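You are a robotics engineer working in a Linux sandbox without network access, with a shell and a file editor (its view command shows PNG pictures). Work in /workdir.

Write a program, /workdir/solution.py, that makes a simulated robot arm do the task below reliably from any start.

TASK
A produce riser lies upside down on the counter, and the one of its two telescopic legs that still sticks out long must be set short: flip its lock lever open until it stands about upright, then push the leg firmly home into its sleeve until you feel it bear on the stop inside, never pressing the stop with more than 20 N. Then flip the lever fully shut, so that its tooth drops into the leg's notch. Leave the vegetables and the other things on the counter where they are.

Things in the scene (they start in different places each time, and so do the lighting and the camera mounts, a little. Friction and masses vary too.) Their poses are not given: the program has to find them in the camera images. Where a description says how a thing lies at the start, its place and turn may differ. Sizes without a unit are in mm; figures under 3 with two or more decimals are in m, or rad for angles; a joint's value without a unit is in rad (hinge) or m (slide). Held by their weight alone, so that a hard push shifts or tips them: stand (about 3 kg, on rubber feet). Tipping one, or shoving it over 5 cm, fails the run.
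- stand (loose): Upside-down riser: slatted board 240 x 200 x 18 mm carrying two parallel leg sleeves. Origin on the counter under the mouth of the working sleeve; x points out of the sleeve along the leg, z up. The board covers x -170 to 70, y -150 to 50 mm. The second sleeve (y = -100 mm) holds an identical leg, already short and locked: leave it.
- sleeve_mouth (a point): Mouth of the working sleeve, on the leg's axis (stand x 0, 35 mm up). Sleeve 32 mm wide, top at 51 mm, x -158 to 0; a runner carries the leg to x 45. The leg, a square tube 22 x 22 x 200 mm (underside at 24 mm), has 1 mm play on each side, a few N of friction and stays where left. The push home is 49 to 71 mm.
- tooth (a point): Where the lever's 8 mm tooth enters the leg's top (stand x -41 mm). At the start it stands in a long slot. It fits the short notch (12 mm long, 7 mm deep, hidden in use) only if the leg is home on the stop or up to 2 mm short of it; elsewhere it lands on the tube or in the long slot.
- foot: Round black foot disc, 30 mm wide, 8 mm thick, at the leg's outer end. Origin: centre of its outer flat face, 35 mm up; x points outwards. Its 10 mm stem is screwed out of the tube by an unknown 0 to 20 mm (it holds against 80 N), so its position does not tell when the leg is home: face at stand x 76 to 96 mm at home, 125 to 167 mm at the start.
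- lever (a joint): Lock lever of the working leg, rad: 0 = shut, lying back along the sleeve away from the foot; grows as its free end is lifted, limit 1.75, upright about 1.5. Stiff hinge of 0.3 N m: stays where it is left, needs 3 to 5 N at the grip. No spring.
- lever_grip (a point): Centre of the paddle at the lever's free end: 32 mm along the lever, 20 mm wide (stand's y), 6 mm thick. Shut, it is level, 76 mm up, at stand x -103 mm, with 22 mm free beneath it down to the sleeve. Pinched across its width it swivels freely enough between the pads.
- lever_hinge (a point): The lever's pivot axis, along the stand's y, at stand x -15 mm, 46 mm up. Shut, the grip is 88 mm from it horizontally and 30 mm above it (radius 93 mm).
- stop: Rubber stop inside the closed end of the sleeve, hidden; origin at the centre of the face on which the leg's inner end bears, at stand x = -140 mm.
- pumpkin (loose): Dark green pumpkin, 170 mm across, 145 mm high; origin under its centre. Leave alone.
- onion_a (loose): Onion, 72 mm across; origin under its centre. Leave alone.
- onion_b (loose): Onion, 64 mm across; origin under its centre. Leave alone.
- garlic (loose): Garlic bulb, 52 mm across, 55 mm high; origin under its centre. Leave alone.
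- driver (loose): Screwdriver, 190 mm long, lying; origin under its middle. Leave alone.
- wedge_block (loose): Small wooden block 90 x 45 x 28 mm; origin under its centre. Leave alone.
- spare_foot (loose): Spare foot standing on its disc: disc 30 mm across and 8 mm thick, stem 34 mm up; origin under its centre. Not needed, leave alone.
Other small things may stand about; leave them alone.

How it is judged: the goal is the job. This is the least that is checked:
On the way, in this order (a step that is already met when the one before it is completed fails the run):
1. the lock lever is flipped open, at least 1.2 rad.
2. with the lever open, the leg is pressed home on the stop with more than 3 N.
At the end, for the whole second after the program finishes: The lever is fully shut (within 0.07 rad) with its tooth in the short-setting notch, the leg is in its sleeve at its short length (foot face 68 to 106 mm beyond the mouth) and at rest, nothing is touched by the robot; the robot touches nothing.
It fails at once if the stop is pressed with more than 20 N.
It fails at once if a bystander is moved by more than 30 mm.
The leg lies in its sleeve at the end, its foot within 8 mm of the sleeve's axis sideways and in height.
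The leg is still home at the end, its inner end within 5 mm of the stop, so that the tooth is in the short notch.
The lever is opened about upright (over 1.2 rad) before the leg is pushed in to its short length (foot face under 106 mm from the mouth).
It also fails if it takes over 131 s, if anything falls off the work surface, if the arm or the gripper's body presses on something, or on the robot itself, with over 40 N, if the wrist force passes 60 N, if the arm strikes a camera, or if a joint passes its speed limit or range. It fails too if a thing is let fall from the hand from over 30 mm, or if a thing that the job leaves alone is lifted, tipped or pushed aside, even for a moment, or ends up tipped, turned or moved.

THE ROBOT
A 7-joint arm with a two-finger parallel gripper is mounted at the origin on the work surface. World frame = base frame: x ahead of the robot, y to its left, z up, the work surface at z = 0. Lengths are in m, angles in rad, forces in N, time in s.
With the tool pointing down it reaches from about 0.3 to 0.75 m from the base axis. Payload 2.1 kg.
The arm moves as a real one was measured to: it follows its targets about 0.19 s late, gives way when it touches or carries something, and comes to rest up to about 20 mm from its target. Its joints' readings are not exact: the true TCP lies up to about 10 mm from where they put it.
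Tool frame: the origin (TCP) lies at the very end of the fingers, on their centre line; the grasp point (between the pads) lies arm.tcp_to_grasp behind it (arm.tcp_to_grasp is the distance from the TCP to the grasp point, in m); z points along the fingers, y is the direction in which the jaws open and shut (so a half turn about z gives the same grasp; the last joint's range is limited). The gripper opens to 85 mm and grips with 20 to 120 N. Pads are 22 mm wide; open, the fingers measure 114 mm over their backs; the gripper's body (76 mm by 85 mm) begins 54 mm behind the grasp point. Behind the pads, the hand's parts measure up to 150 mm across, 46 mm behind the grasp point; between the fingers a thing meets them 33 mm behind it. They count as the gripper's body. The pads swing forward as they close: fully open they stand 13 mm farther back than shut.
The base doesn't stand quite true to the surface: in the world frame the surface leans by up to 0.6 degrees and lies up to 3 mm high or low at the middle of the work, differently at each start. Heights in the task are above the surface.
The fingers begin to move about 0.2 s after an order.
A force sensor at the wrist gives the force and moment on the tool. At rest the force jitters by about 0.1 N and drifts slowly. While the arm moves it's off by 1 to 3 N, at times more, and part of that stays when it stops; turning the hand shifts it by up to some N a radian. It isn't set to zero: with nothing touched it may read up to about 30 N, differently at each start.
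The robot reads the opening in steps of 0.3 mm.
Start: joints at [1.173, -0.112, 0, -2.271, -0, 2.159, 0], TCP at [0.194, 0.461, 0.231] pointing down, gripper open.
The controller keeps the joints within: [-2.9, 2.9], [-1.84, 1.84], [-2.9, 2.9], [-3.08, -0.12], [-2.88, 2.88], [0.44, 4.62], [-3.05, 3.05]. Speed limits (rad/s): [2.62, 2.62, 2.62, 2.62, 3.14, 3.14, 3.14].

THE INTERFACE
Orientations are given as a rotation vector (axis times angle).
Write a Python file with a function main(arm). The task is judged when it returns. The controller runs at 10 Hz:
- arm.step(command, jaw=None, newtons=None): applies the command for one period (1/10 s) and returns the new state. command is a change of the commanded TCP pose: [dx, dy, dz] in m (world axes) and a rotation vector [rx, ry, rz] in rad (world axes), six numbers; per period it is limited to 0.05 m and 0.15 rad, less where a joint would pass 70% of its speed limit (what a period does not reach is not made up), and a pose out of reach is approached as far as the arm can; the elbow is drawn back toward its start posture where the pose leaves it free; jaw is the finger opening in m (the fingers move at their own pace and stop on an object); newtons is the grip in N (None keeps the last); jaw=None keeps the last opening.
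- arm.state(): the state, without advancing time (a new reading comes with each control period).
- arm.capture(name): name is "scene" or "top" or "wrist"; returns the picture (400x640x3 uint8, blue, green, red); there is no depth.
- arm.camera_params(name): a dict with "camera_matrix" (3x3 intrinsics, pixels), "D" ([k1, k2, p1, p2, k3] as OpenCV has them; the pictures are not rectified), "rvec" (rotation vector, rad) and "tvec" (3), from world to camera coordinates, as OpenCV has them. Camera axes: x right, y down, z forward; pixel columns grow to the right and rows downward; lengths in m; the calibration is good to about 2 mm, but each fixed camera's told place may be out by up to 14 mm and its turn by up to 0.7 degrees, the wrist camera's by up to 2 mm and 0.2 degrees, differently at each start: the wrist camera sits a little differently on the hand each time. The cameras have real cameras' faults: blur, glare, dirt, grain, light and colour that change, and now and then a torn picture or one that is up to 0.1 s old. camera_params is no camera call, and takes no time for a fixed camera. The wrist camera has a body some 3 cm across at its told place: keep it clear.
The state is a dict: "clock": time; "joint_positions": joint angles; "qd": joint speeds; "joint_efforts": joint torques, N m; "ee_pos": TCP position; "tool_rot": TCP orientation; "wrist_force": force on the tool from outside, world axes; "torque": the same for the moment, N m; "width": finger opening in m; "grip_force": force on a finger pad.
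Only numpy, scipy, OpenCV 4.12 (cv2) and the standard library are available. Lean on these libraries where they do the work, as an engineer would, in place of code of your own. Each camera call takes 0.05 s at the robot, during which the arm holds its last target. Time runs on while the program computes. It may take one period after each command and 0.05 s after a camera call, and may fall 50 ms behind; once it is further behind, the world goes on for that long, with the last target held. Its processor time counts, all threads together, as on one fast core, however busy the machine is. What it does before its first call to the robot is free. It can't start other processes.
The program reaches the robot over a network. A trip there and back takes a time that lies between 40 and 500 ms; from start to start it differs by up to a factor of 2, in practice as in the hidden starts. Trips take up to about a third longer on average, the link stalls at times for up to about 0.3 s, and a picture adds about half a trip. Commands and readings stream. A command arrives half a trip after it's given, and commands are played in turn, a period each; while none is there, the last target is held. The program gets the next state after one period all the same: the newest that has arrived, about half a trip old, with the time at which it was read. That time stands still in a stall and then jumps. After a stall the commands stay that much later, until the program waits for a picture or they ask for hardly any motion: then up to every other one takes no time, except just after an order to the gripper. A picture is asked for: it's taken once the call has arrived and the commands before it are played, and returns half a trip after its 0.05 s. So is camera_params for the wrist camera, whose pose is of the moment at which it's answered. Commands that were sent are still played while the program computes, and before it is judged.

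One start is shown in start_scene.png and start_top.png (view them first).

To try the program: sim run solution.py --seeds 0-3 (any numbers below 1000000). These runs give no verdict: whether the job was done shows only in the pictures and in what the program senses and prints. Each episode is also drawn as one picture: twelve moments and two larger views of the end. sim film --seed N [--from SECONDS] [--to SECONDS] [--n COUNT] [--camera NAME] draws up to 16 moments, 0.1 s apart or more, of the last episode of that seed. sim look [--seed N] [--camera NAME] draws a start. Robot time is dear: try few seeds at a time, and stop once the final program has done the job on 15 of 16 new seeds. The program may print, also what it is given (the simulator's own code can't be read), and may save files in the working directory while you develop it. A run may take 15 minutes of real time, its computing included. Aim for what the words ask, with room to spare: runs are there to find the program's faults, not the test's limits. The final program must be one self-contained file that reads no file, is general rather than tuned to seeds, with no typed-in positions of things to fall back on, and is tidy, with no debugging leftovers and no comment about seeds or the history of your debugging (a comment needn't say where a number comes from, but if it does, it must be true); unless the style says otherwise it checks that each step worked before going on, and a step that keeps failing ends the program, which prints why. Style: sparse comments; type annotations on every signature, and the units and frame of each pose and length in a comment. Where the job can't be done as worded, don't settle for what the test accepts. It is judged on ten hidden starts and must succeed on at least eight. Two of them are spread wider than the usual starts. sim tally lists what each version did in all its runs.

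```bash
cd /workdir; ls -la; sim --help; nproc; python3 -c "import cv2,scipy,numpy;print(cv2.__version__,scipy.__version__,numpy.__version__)"
```

View /workdir/start_scene.png

View /workdir/start_top.png

```text
total 564
drwxr-xr-x  3 agent agent   4096 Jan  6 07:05 .
drwxr-xr-x 23 root  root    4096 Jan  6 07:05 ..
drwxr-xr-x  2 agent agent   4096 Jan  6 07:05 pics
-rw-r--r--  1 agent agent 290328 Jan  1  1970 start_scene.png
-rw-r--r--  1 agent agent 272288 Jan  1  1970 start_top.png
usage: sim [-h] {run,look,film,tally} ...

positional arguments:
  {run,look,film,tally}

options:
  -h, --help            show this help message and exit
4
4.12.0 1.16.1 2.3.5
```

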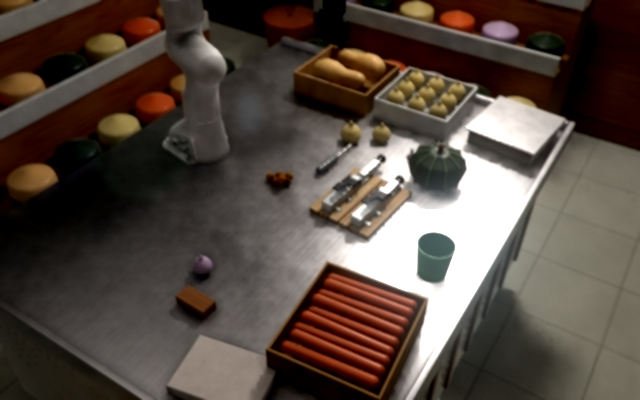

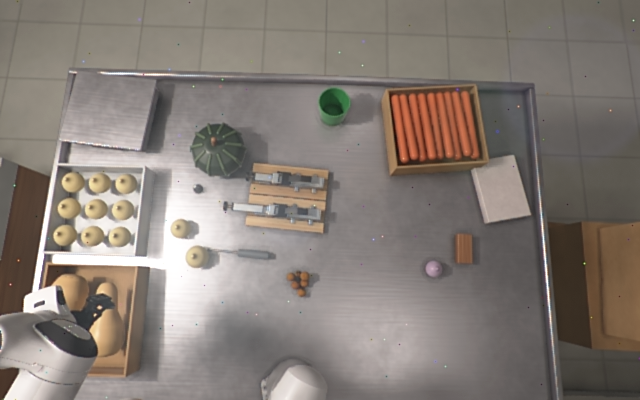

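```bash
cd /workdir; for c in run look film tally; do sim $c --help; done; ls pics; for s in 0 1 2 3 4 5; do sim look --seed $s --camera top; done; sim look --seed 0 --camera wrist
```

```text
usage: sim run [-h] [--seeds SEEDS] [--film] program

positional arguments:
  program

options:
  -h, --help     show this help message and exit
  --seeds SEEDS
  --film
usage: sim look [-h] [--seed SEED] [--camera CAMERA]

options:
  -h, --help       show this help message and exit
  --seed SEED
  --camera CAMERA
usage: sim film [-h] [--seed SEED] [--from START] [--to STOP] [--n N]
                [--camera CAMERA]

options:
  -h, --help       show this help message and exit
  --seed SEED
  --from START
  --to STOP
  --n N
  --camera CAMERA
usage: sim tally [-h] [program]

positional arguments:
  program

options:
  -h, --help  show this help message and exit
picture: /workdir/pics/look_1.png
picture: /workdir/pics/look_2.png
picture: /workdir/pics/look_3.png
picture: /workdir/pics/look_4.png
picture: /workdir/pics/look_5.png
picture: /workdir/pics/look_6.png
picture: /workdir/pics/look_7.png
```

```bash
cd /workdir; python3 -c "
import cv2,numpy as np
im=[cv2.imread(f'pics/look_{i}.png') for i in range(1,8)]
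print([i.shape for i in im])
cv2.imwrite('m.png',np.vstack([np.hstack(im[i:i+2]) for i in (0,2,4)]))"
```

View /workdir/m.png

View /workdir/pics/look_7.png

```text
[(400, 640, 3), (400, 640, 3), (400, 640, 3), (400, 640, 3), (400, 640, 3), (400, 640, 3), (400, 640, 3)]
```

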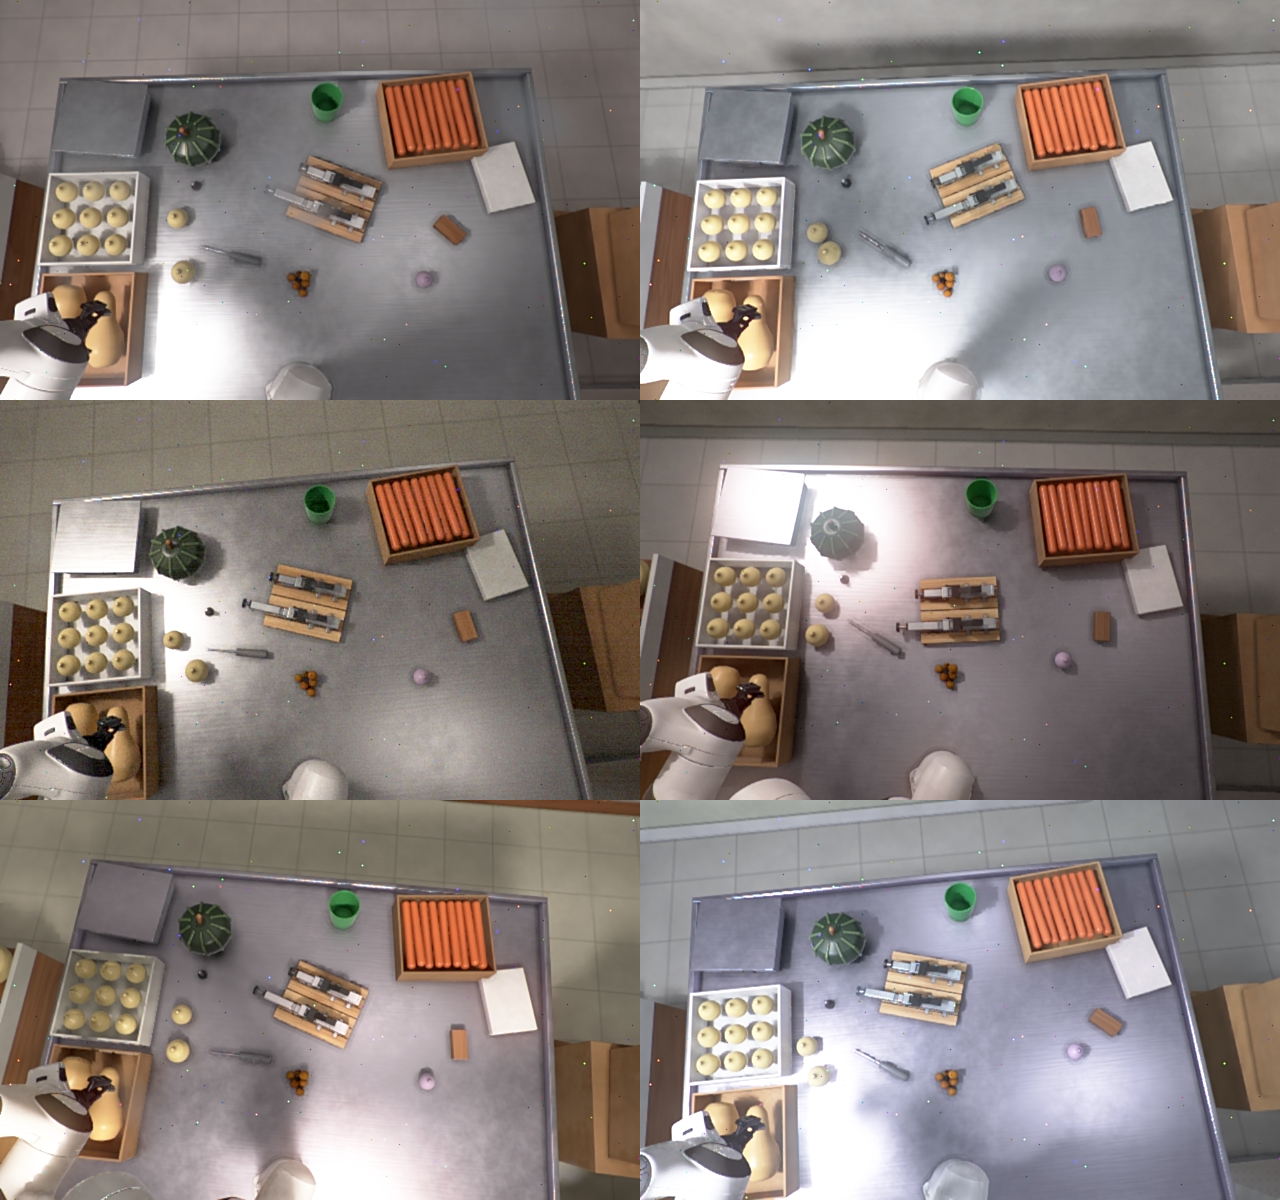

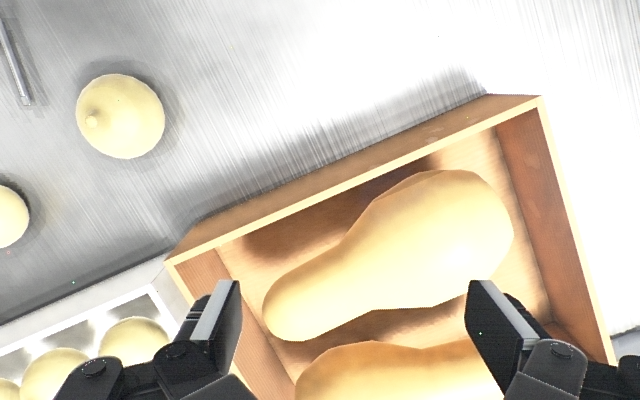

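```bash
cd /workdir; mkdir -p d; cat > p0.py <<'E'
import numpy as np, cv2, pickle, time
from scipy.spatial.transform import Rotation as R
def main(arm):
    np.set_printoptions(precision=4,suppress=True)
    s=arm.state(); print(s, arm.tcp_to_grasp, [a for a in dir(arm) if a[0]!='_'])
    D={'shots':[],'log':[]}
    for n in ('top','scene','wrist'):
        im=arm.capture(n); p=arm.camera_params(n); print(n,p,arm.state()['clock']); D[n]=(im,p)
    D['s0']=s
    P=np.array(s['ee_pos']); Q=R.from_rotvec(s['tool_rot'])
    def go(p,q,T):
        nonlocal P,Q
        n=int(T*10); P0,Q0=P.copy(),Q; rv=(q*Q0.inv()).as_rotvec()
        for i in range(1,n+11):
            u=min(i/n,1); u=u*u*(3-2*u)
            p1=P0+(p-P0)*u; q1=R.from_rotvec(rv*u)*Q0
            s=arm.step(np.r_[p1-P,(q1*Q.inv()).as_rotvec()]); P,Q=p1,q1
            D['log'].append((P.copy(),Q.as_rotvec(),s))
        im=arm.capture('wrist'); c=arm.camera_params('wrist'); s=arm.state()
        D['shots'].append((im,c,s))
        print(s['clock'],p,np.array(s['ee_pos'])-p,(R.from_rotvec(s['tool_rot'])*q.inv()).as_rotvec(),np.array(s['joint_positions']),s['wrist_force'])
    dn=lambda y:R.from_euler('z',y)*R.from_euler('x',np.pi)
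    print(Q.as_matrix())
    go(P+[0,0,.05],Q,1)
    go(np.array([.5,.0,.25]),dn(np.pi/2),3)
    go(np.array([.53,-.02,.17]),dn(np.pi/2),1.5)
    go(np.array([.53,.06,.15]),dn(np.pi/2),1.5)
    go(np.array([.5,.0,.17]),dn(0),2.5)
    go(np.array([.53,.05,.17]),dn(-np.pi/2),2.5)
    pickle.dump(D,open('d/p0.pkl','wb'))
E
sim run p0.py --seeds 3
```

```text
seed 3: ran (27.42 s)
  peaks (forces smoothed over 0.04 s; joint_speed as a share of its limit): {'wrist_N': 0.76, 'joint_speed': 0.31}
  printed:
    {'clock': 0.0, 'joint_positions': array([ 1.173 , -0.1086, -0.    , -2.2715,  0.0001,  2.1592,  0.    ]), 'qd': array([ 0.0002,  0.0013, -0.0005, -0.0012,  0.0002, -0.0019,  0.    ]), 'joint_efforts': array([  0.2193, -27.5467,   0.1297,  23.0355,   0.6713,   2.5257,
             0.0919]), 'ee_pos': array([0.1934, 0.4604, 0.2295]), 'tool_rot': array([ 2.6149,  1.7375, -0.005 ]), 'wrist_force': array([3.6207, 0.0789, 0.5207]), 'torque': array([ 0.0018, -0.053 , -0.0286]), 'grip_force': 0.0, 'width': 0.08532000000000001} 0.0187 ['Unreachable', 'camera_params', 'capture', 'state', 'step', 'tcp_to_grasp']
    top {'camera_matrix': array([[391.81,   0.  , 319.48],
           [  0.  , 391.29, 198.18],
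           [  0.  ,   0.  ,   1.  ]]), 'D': array([-0.0513,  0.063 , -0.0003,  0.0013, -0.0217]), 'rvec': array([ 2.1412, -2.0926,  0.1983]), 'tvec': array([-0.0619,  0.5203,  1.1388])} 0.4
    scene {'camera_matrix': array([[606.6,   0. , 328.2],
           [  0. , 606.6, 203.1],
           [  0. ,   0. ,   1. ]]), 'D': array([0.0331, 0.    , 0.    , 0.    , 0.    ]), 'rvec': array([ 2.2172,  0.6054, -0.2689]), 'tvec': array([-0.4234, -0.1812,  1.9703])} 1.0083
    wrist {'camera_matrix': array([[390.91,   0.  , 321.5 ],
           [  0.  , 390.46, 203.29],
           [  0.  ,   0.  ,   1.  ]]), 'D': array([-0.0547,  0.0613, -0.0006,  0.001 , -0.0202]), 'rvec': array([-0.6015, -2.9843, -0.4689]), 'tvec': array([ 0.0114, -0.5133,  0.2261])} 1.95
    [[ 0.3874  0.9219 -0.0015]
     [ 0.9219 -0.3874 -0.0035]
     [-0.0038 -0.     -1.    ]]
    4.975 [0.1934 0.4604 0.2795] [ 0.0014  0.0032 -0.0077] [ 0.0114 -0.0048  0.0001] [ 1.173  -0.15   -0.     -2.2066  0.      2.0653 -0.0001] [ 3.3721 -0.0951  0.0117]
    9.9583 [0.5  0.   0.25] [-0.0094  0.0008 -0.0026] [-0.0049  0.0146 -0.0151] [ 0.3651 -0.1558 -0.3497 -2.2618 -0.0668  2.0995 -1.5019] [3.199  0.2012 0.1533]
    13.4667 [ 0.53 -0.02  0.17] [-0.0094  0.0012 -0.002 ] [-0.0056  0.0172 -0.0148] [ 0.1308  0.0463 -0.1653 -2.2565  0.0021  2.2851 -1.5918] [3.3825 0.0344 0.0396]
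    16.9583 [0.53 0.06 0.15] [-0.0076 -0.0034 -0.0009] [-0.0011  0.0175  0.0204] [ 0.1395  0.0885 -0.0319 -2.2565  0.0046  2.3274 -1.4867] [ 3.565  -0.3117  0.1927]
    21.4583 [0.5  0.   0.17] [ 0.0059  0.0012 -0.0059] [0.0033 0.0018 0.0188] [ 0.0635  0.0014 -0.0625 -2.3279  0.0046  2.3275 -0.021 ] [ 3.584 -0.308  0.206]
    25.95 [0.53 0.05 0.17] [-0.0031 -0.0018 -0.0031] [ 0.0045 -0.0124  0.0161] [ 0.0874  0.051   0.0026 -2.2604  0.0046  2.3241  1.6416] [ 3.174  -0.628   0.0912]
seed 3 drawn, picture: /workdir/pics/film_1_3.png
1 run
```

```bash
cd /workdir; cat > a0.py <<'E'
import pickle,cv2,numpy as np
from scipy.spatial.transform import Rotation as R
np.set_printoptions(precision=4,suppress=True,linewidth=200)
D=pickle.load(open('d/p0.pkl','rb'))
im=[s[0] for s in D['shots']]
cv2.imwrite('m.png',np.vstack([np.hstack(im[i:i+2]) for i in (0,2,4)]))
for _,c,s in D['shots']:
    Rc=R.from_rotvec(c['rvec']); C=-Rc.inv().apply(c['tvec']); T=R.from_rotvec(s['tool_rot'])
    print(T.inv().apply(C-s['ee_pos']),(T.inv()*Rc.inv()).as_matrix().ravel())
for P,Q,s in D['log'][20:90]: print(round(s['clock'],2),P,s['ee_pos']-P,s['wrist_force'])
E
python3 a0.py
```

View /workdir/m.png

View /workdir/pics/film_1_3.png

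```text
[-0.0807  0.0114 -0.1428] [ 0.      0.9506  0.3103 -1.      0.      0.0001  0.0001 -0.3103  0.9506]
[-0.0807  0.0114 -0.1428] [ 0.0001  0.9506  0.3103 -1.      0.      0.0001  0.0001 -0.3103  0.9506]
[-0.0807  0.0114 -0.1428] [ 0.      0.9507  0.3103 -1.      0.      0.      0.     -0.3103  0.9507]
[-0.0807  0.0114 -0.1429] [ 0.      0.9506  0.3103 -1.     -0.      0.0001  0.0001 -0.3103  0.9506]
[-0.0807  0.0114 -0.1428] [-0.      0.9506  0.3103 -1.     -0.      0.      0.     -0.3103  0.9506]
[-0.0807  0.0114 -0.1428] [ 0.      0.9507  0.3103 -1.     -0.      0.0001  0.0001 -0.3103  0.9507]
5.06 [0.1944 0.4589 0.2794] [ 0.0004  0.0047 -0.0076] [ 3.3504 -0.1224  0.0046]
5.16 [0.1973 0.4545 0.2791] [-0.0026  0.0091 -0.0073] [ 3.3626 -0.1997 -0.0342]
5.26 [0.202  0.4475 0.2786] [-0.0072  0.0161 -0.0069] [ 3.3716 -0.1321  0.0214]
5.38 [0.2083 0.438  0.278 ] [-0.0135  0.0256 -0.0063] [ 3.2982 -0.1816 -0.1206]
5.47 [0.2161 0.4263 0.2773] [-0.0213  0.0373 -0.0055] [ 3.3744 -0.0622 -0.048 ]
5.56 [0.2253 0.4125 0.2764] [-0.0305  0.051  -0.0047] [ 3.4736 -0.0259 -0.0581]
5.66 [0.2357 0.3969 0.2754] [-0.0404  0.0659 -0.0038] [ 3.1815  0.1388 -0.033 ]
5.73 [0.2472 0.3796 0.2743] [-0.0503  0.0819 -0.0025] [3.1136 0.2912 0.6193]
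5.84 [0.2597 0.3609 0.2731] [-0.0579  0.0963 -0.0008] [2.5423 0.3241 0.2074]
5.95 [0.2729 0.341  0.2718] [-0.0633  0.1076  0.0002] [3.461  0.6068 0.1951]
6.05 [0.2869 0.3201 0.2705] [-0.0682  0.117   0.0009] [2.8519 0.2136 0.7886]
6.17 [0.3013 0.2983 0.2691] [-0.0701  0.1216  0.0016] [ 3.1841 -0.2409  0.5549]
6.27 [0.3162 0.276  0.2677] [-0.0731  0.127   0.0024] [2.9196 1.2687 0.0903]
6.36 [0.3314 0.2532 0.2662] [-0.0768  0.1328  0.0032] [ 3.4147  1.2744 -0.3033]
6.46 [0.3467 0.2302 0.2647] [-0.0788  0.1358  0.0039] [ 3.736 -0.086  0.352]
6.54 [0.362  0.2072 0.2633] [-0.0825  0.1412  0.0045] [ 2.9134  0.2541 -0.1465]
6.67 [0.3772 0.1844 0.2618] [-0.0785  0.1345  0.0045] [3.3215 1.1336 0.1757]
6.76 [0.3921 0.1621 0.2604] [-0.0812  0.1376  0.0049] [4.156  0.9702 0.3958]
6.83 [0.4066 0.1403 0.259 ] [-0.0858  0.1437  0.0055] [ 3.104   0.0184 -0.3969]
6.97 [0.4205 0.1194 0.2576] [-0.0776  0.129   0.005 ] [3.8121 0.4634 0.301 ]
7.08 [0.4338 0.0994 0.2564] [-0.0764  0.125   0.005 ] [ 3.5813 -0.3741  0.5394]
7.17 [0.4462 0.0808 0.2552] [-0.0754  0.1204  0.0048] [ 3.5602 -0.3715 -0.1365]
7.28 [0.4577 0.0635 0.2541] [-0.0759  0.1159  0.0043] [ 3.4355  0.1575 -0.3248]
7.32 [0.4681 0.0479 0.2531] [-0.082   0.1226  0.0047] [3.1011 0.0311 0.1466]
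7.47 [0.4773 0.0341 0.2522] [-0.0758  0.1047  0.0039] [3.8104 0.1626 0.407 ]
7.57 [0.4851 0.0224 0.2514] [-0.073   0.0967  0.0041] [ 3.6234 -0.3905 -0.1315]
7.65 [0.4914 0.0129 0.2508] [-0.0698  0.0902  0.0043] [ 3.2855 -0.6036  0.4962]
7.77 [0.4961 0.0059 0.2504] [-0.0616  0.0766  0.0039] [ 3.1676 -0.5113  0.1396]
7.88 [0.499  0.0015 0.2501] [-0.0528  0.0628  0.0031] [ 3.2731 -0.6615  0.7886]
7.96 [0.5  0.   0.25] [-0.0454  0.0511  0.0023] [3.0707 0.0537 0.5502]
8.05 [0.5  0.   0.25] [-0.0369  0.0384  0.0013] [ 3.6723 -0.5228  0.3454]
8.17 [0.5  0.   0.25] [-0.0275  0.0246  0.0002] [ 3.5165 -0.594  -0.082 ]
8.26 [0.5  0.   0.25] [-0.0214  0.0158 -0.0006] [2.768  0.3105 0.3015]
8.35 [0.5  0.   0.25] [-0.0164  0.0087 -0.0014] [ 3.8436 -0.27    0.4446]
8.45 [0.5  0.   0.25] [-0.0126  0.0029 -0.0022] [ 3.4503 -0.5121  0.1102]
8.57 [0.5  0.   0.25] [-0.0101 -0.0001 -0.0028] [ 3.7702 -0.1249 -0.1609]
8.66 [0.5  0.   0.25] [-0.0094 -0.     -0.0029] [ 3.473   0.2899 -0.117 ]
8.75 [0.5  0.   0.25] [-0.0092  0.0007 -0.0028] [ 3.2685  0.4296 -0.1152]
8.82 [0.5  0.   0.25] [-0.0092  0.0012 -0.0028] [ 3.3154  0.3345 -0.1665]
8.97 [0.5  0.   0.25] [-0.0092  0.0015 -0.0025] [3.3718 0.2747 0.0907]
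10.08 [ 0.5004 -0.0003  0.249 ] [-0.0098  0.001  -0.0016] [3.1935 0.2081 0.1134]
10.16 [ 0.5015 -0.001   0.2461] [-0.0109  0.0017  0.0013] [3.3023 0.2695 0.1414]
10.25 [ 0.5031 -0.0021  0.2417] [-0.0126  0.0028  0.0057] [3.1932 0.2275 0.0687]
10.35 [ 0.5053 -0.0035  0.236 ] [-0.0147  0.0042  0.0114] [3.2289 0.1919 0.1219]
10.47 [ 0.5078 -0.0052  0.2293] [-0.0172  0.006   0.0181] [3.1532 0.1864 0.1071]
10.57 [ 0.5106 -0.007   0.2218] [-0.0199  0.0078  0.0254] [3.1467 0.4007 0.2453]
10.66 [ 0.5135 -0.009   0.214 ] [-0.0223  0.0095  0.0324] [3.1892 0.2293 0.1282]
10.76 [ 0.5165 -0.011   0.206 ] [-0.0241  0.0109  0.0384] [3.287  0.2064 0.0215]
10.86 [ 0.5194 -0.013   0.1982] [-0.0251  0.0118  0.0426] [3.5512 0.4032 0.584 ]
10.97 [ 0.5222 -0.0148  0.1907] [-0.0252  0.012   0.0441] [3.5681 0.1334 0.294 ]
11.08 [ 0.5247 -0.0165  0.184 ] [-0.0248  0.0119  0.0439] [ 3.4357  0.466  -0.1103]
11.14 [ 0.5269 -0.0179  0.1783] [-0.0252  0.0122  0.0454] [ 3.4109 -0.0818 -0.0246]
11.27 [ 0.5285 -0.019   0.1739] [-0.0231  0.0108  0.04  ] [ 2.992   0.0843 -0.3133]
11.38 [ 0.5296 -0.0197  0.171 ] [-0.0209  0.0092  0.0333] [3.5063 0.1714 0.539 ]
11.47 [ 0.53 -0.02  0.17] [-0.0188  0.0076  0.0269] [ 2.8359  0.1326 -0.2799]
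11.57 [ 0.53 -0.02  0.17] [-0.0165  0.0058  0.0192] [3.102  0.3643 0.3991]
11.68 [ 0.53 -0.02  0.17] [-0.0144  0.004   0.0116] [ 3.4128 -0.0346 -0.1077]
11.76 [ 0.53 -0.02  0.17] [-0.0133  0.0029  0.0071] [ 3.5366 -0.1169 -0.1524]
11.82 [ 0.53 -0.02  0.17] [-0.0124  0.0022  0.0037] [ 3.3577 -0.1197 -0.4247]
11.96 [ 0.53 -0.02  0.17] [-0.0112  0.001  -0.001 ] [ 3.7226  0.4016 -0.3134]
12.07 [ 0.53 -0.02  0.17] [-0.0105  0.0007 -0.0025] [ 3.4432 -0.1773 -0.1251]
12.18 [ 0.53 -0.02  0.17] [-0.01    0.0007 -0.0024] [ 3.2476 -0.0264  0.2527]
12.28 [ 0.53 -0.02  0.17] [-0.0097  0.0008 -0.0021] [3.397  0.0293 0.2902]
12.37 [ 0.53 -0.02  0.17] [-0.0095  0.0009 -0.0019] [ 3.3693 -0.1083  0.1476]
12.48 [ 0.53 -0.02  0.17] [-0.0094  0.0009 -0.0019] [ 3.3548 -0.0236  0.1629]
13.54 [ 0.53   -0.019   0.1697] [-0.0094  0.0002 -0.0018] [ 3.2812  0.057  -0.0003]
13.67 [ 0.53   -0.0161  0.169 ] [-0.0094 -0.0027 -0.001 ] [3.344  0.1175 0.0431]
13.77 [ 0.53   -0.0117  0.1679] [-0.0094 -0.0071  0.0001] [ 3.2349 -0.0503  0.0335]
13.86 [ 0.53   -0.006   0.1665] [-0.0094 -0.0128  0.0015] [ 3.339  -0.0173  0.0203]
13.97 [0.53   0.0007 0.1648] [-0.0094 -0.0194  0.0032] [ 3.3033 -0.0457  0.0326]
```

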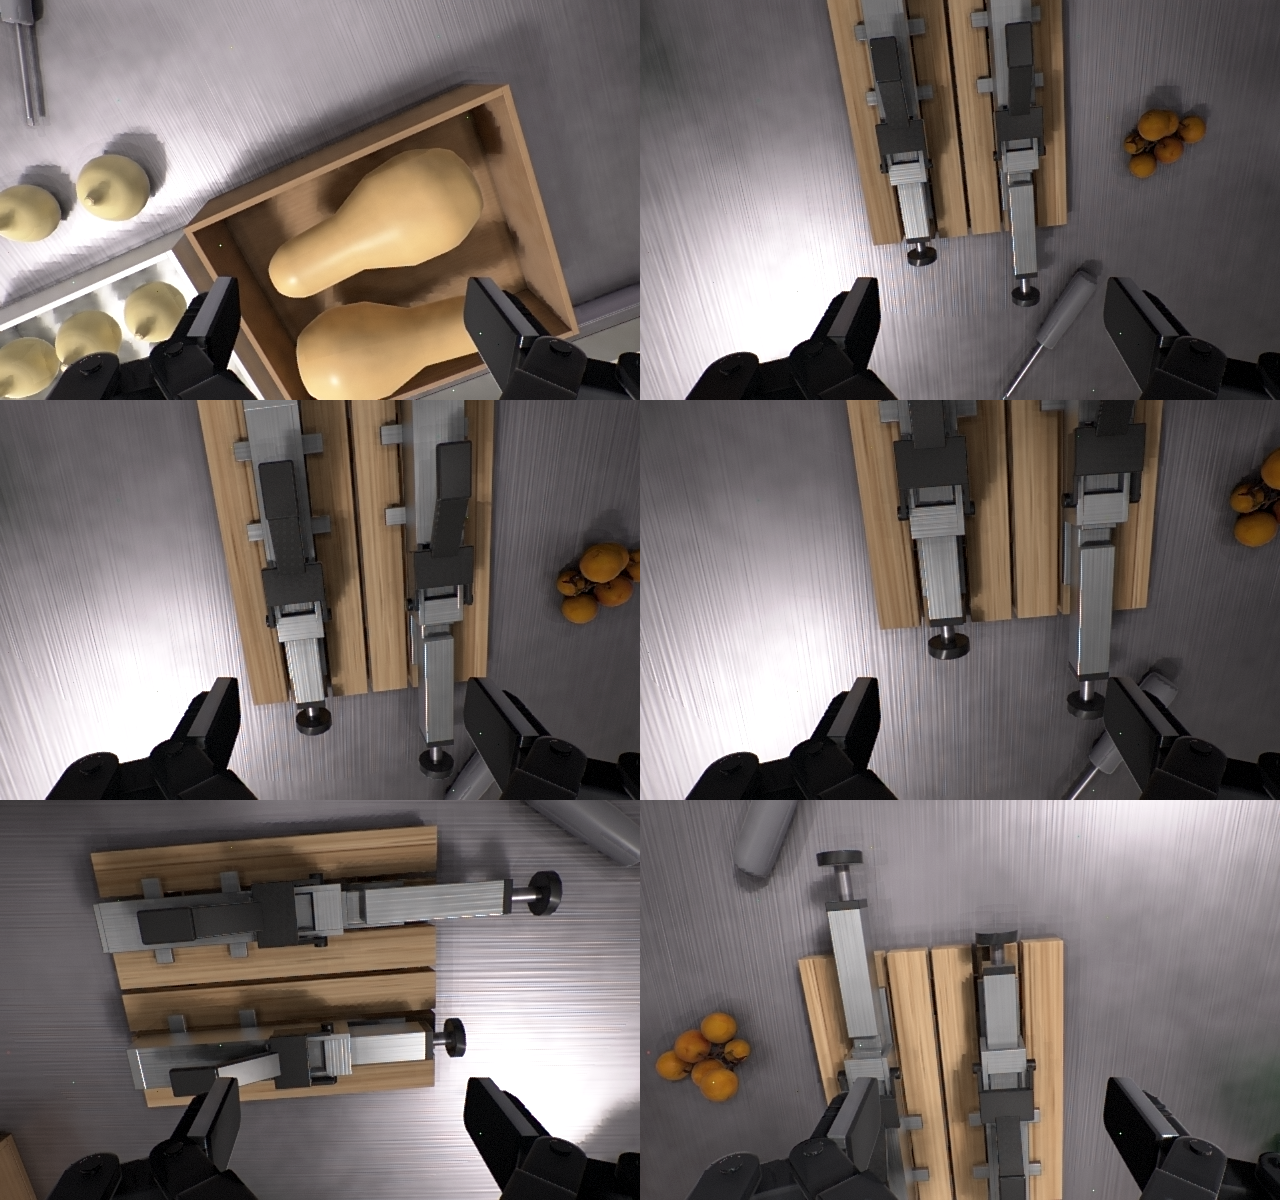

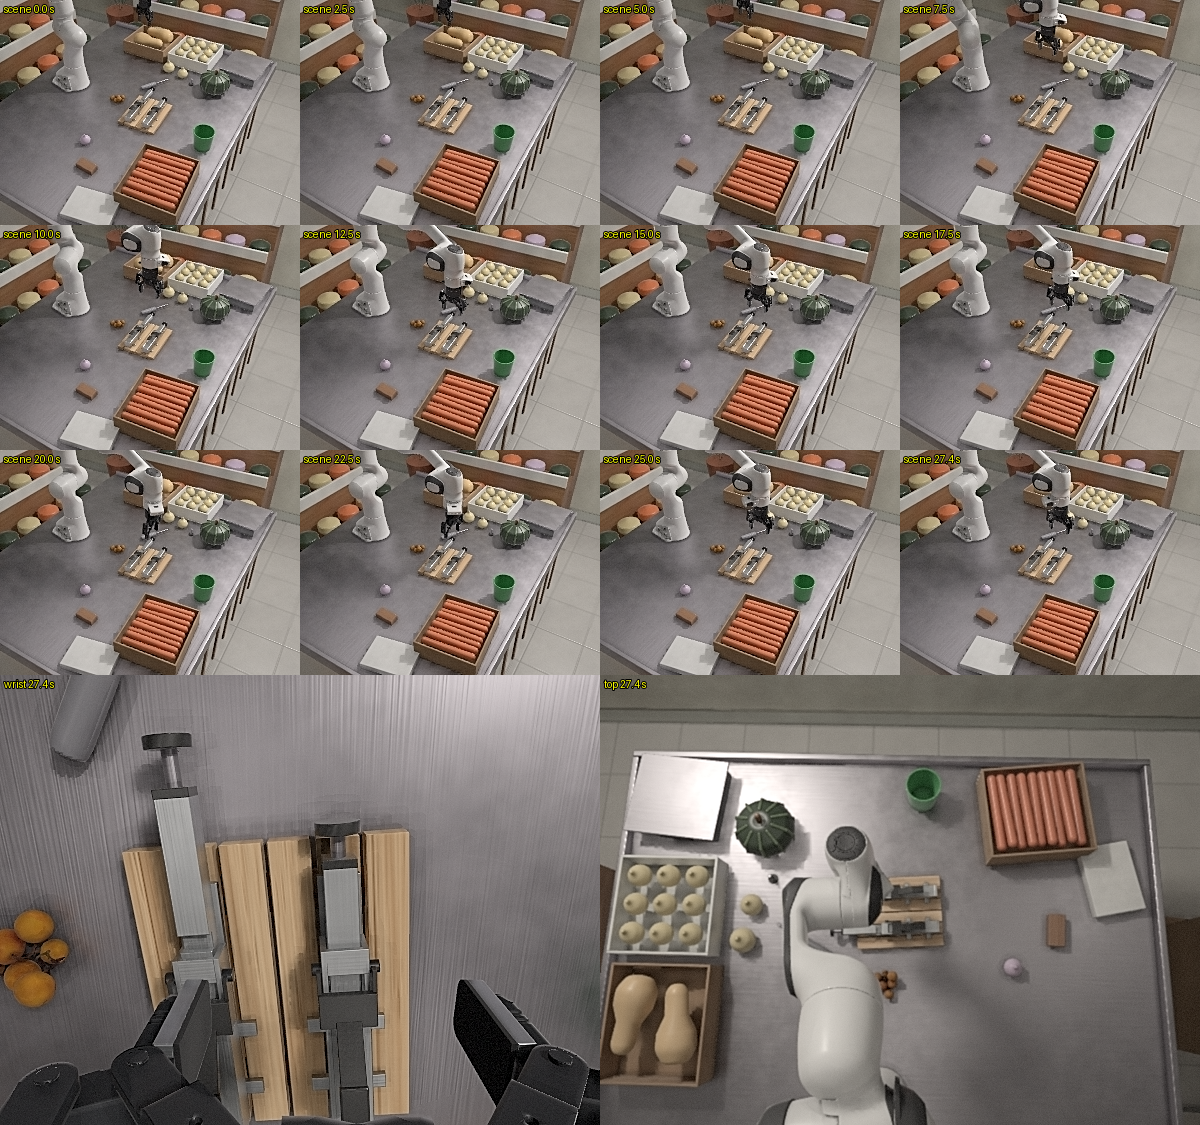

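```bash
cd /workdir; cat > a1.py <<'E'
import pickle,cv2,numpy as np
from scipy.spatial.transform import Rotation as R
from scipy.optimize import least_squares
np.set_printoptions(precision=4,suppress=True,linewidth=200)
D=pickle.load(open('d/p0.pkl','rb'))
im,c,s=D['shots'][4]
cv2.imwrite('m.png',cv2.resize((255*(im[10:330,70:590]/255)**.7).astype('u1'),None,fx=3,fy=3,interpolation=cv2.INTER_CUBIC))
px=np.array([[91,53],[437,26],[433,286],[147,307]],float)
ob=np.array([[-.17,.05,.018],[.07,.05,.018],[.07,-.15,.018],[-.17,-.15,.018]])
def f(p):
    w=R.from_rotvec(p[3:]).apply(ob)+p[:3]
    return (cv2.projectPoints(w,c['rvec'],c['tvec'],c['camera_matrix'],c['D'])[0][:,0]-px).ravel()
r=least_squares(f,[.5,0,0,0,0,1.57]);print(r.x,r.fun)
p=r.x
out=[]
for k,z in((4,.018),(4,.046),(2,.079),(5,.046)):
    im,c,s=D['shots'][k]
    X,Y=np.meshgrid(np.arange(-.19,.19,.0005),np.arange(.07,-.17,-.0005))
    w=R.from_rotvec(p[3:]).apply(np.c_[X.ravel(),Y.ravel(),np.full(X.size,z)])+p[:3]
    uv=cv2.projectPoints(w,c['rvec'],c['tvec'],c['camera_matrix'],c['D'])[0].reshape(*X.shape,2).astype('f4')
    o=cv2.remap(im,uv,None,cv2.INTER_CUBIC); o=(255*(o/255)**.7).astype('u1')
    for x in range(-180,190,20):
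        cv2.line(o,((x+190)*2,0),((x+190)*2,10),(0,255,0)); cv2.putText(o,str(x),((x+190)*2-12,22),0,.3,(0,255,255))
    for y in range(-160,70,10):
        cv2.line(o,(0,(70-y)*2),(10,(70-y)*2),(0,255,0)); cv2.putText(o,str(y),(12,(70-y)*2+3),0,.3,(0,255,255))
    out.append(o)
cv2.imwrite('m2.png',np.vstack([np.hstack(out[:2]),np.hstack(out[2:])]))
E
python3 a1.py
```

View /workdir/m.png

View /workdir/m2.png

```text
[ 0.4469  0.0018  0.0004 -0.0363 -0.0049  1.6594] [-0.3136 -0.4006 -0.4388  0.4813  0.6055  0.1482  0.3032 -0.2427]
```

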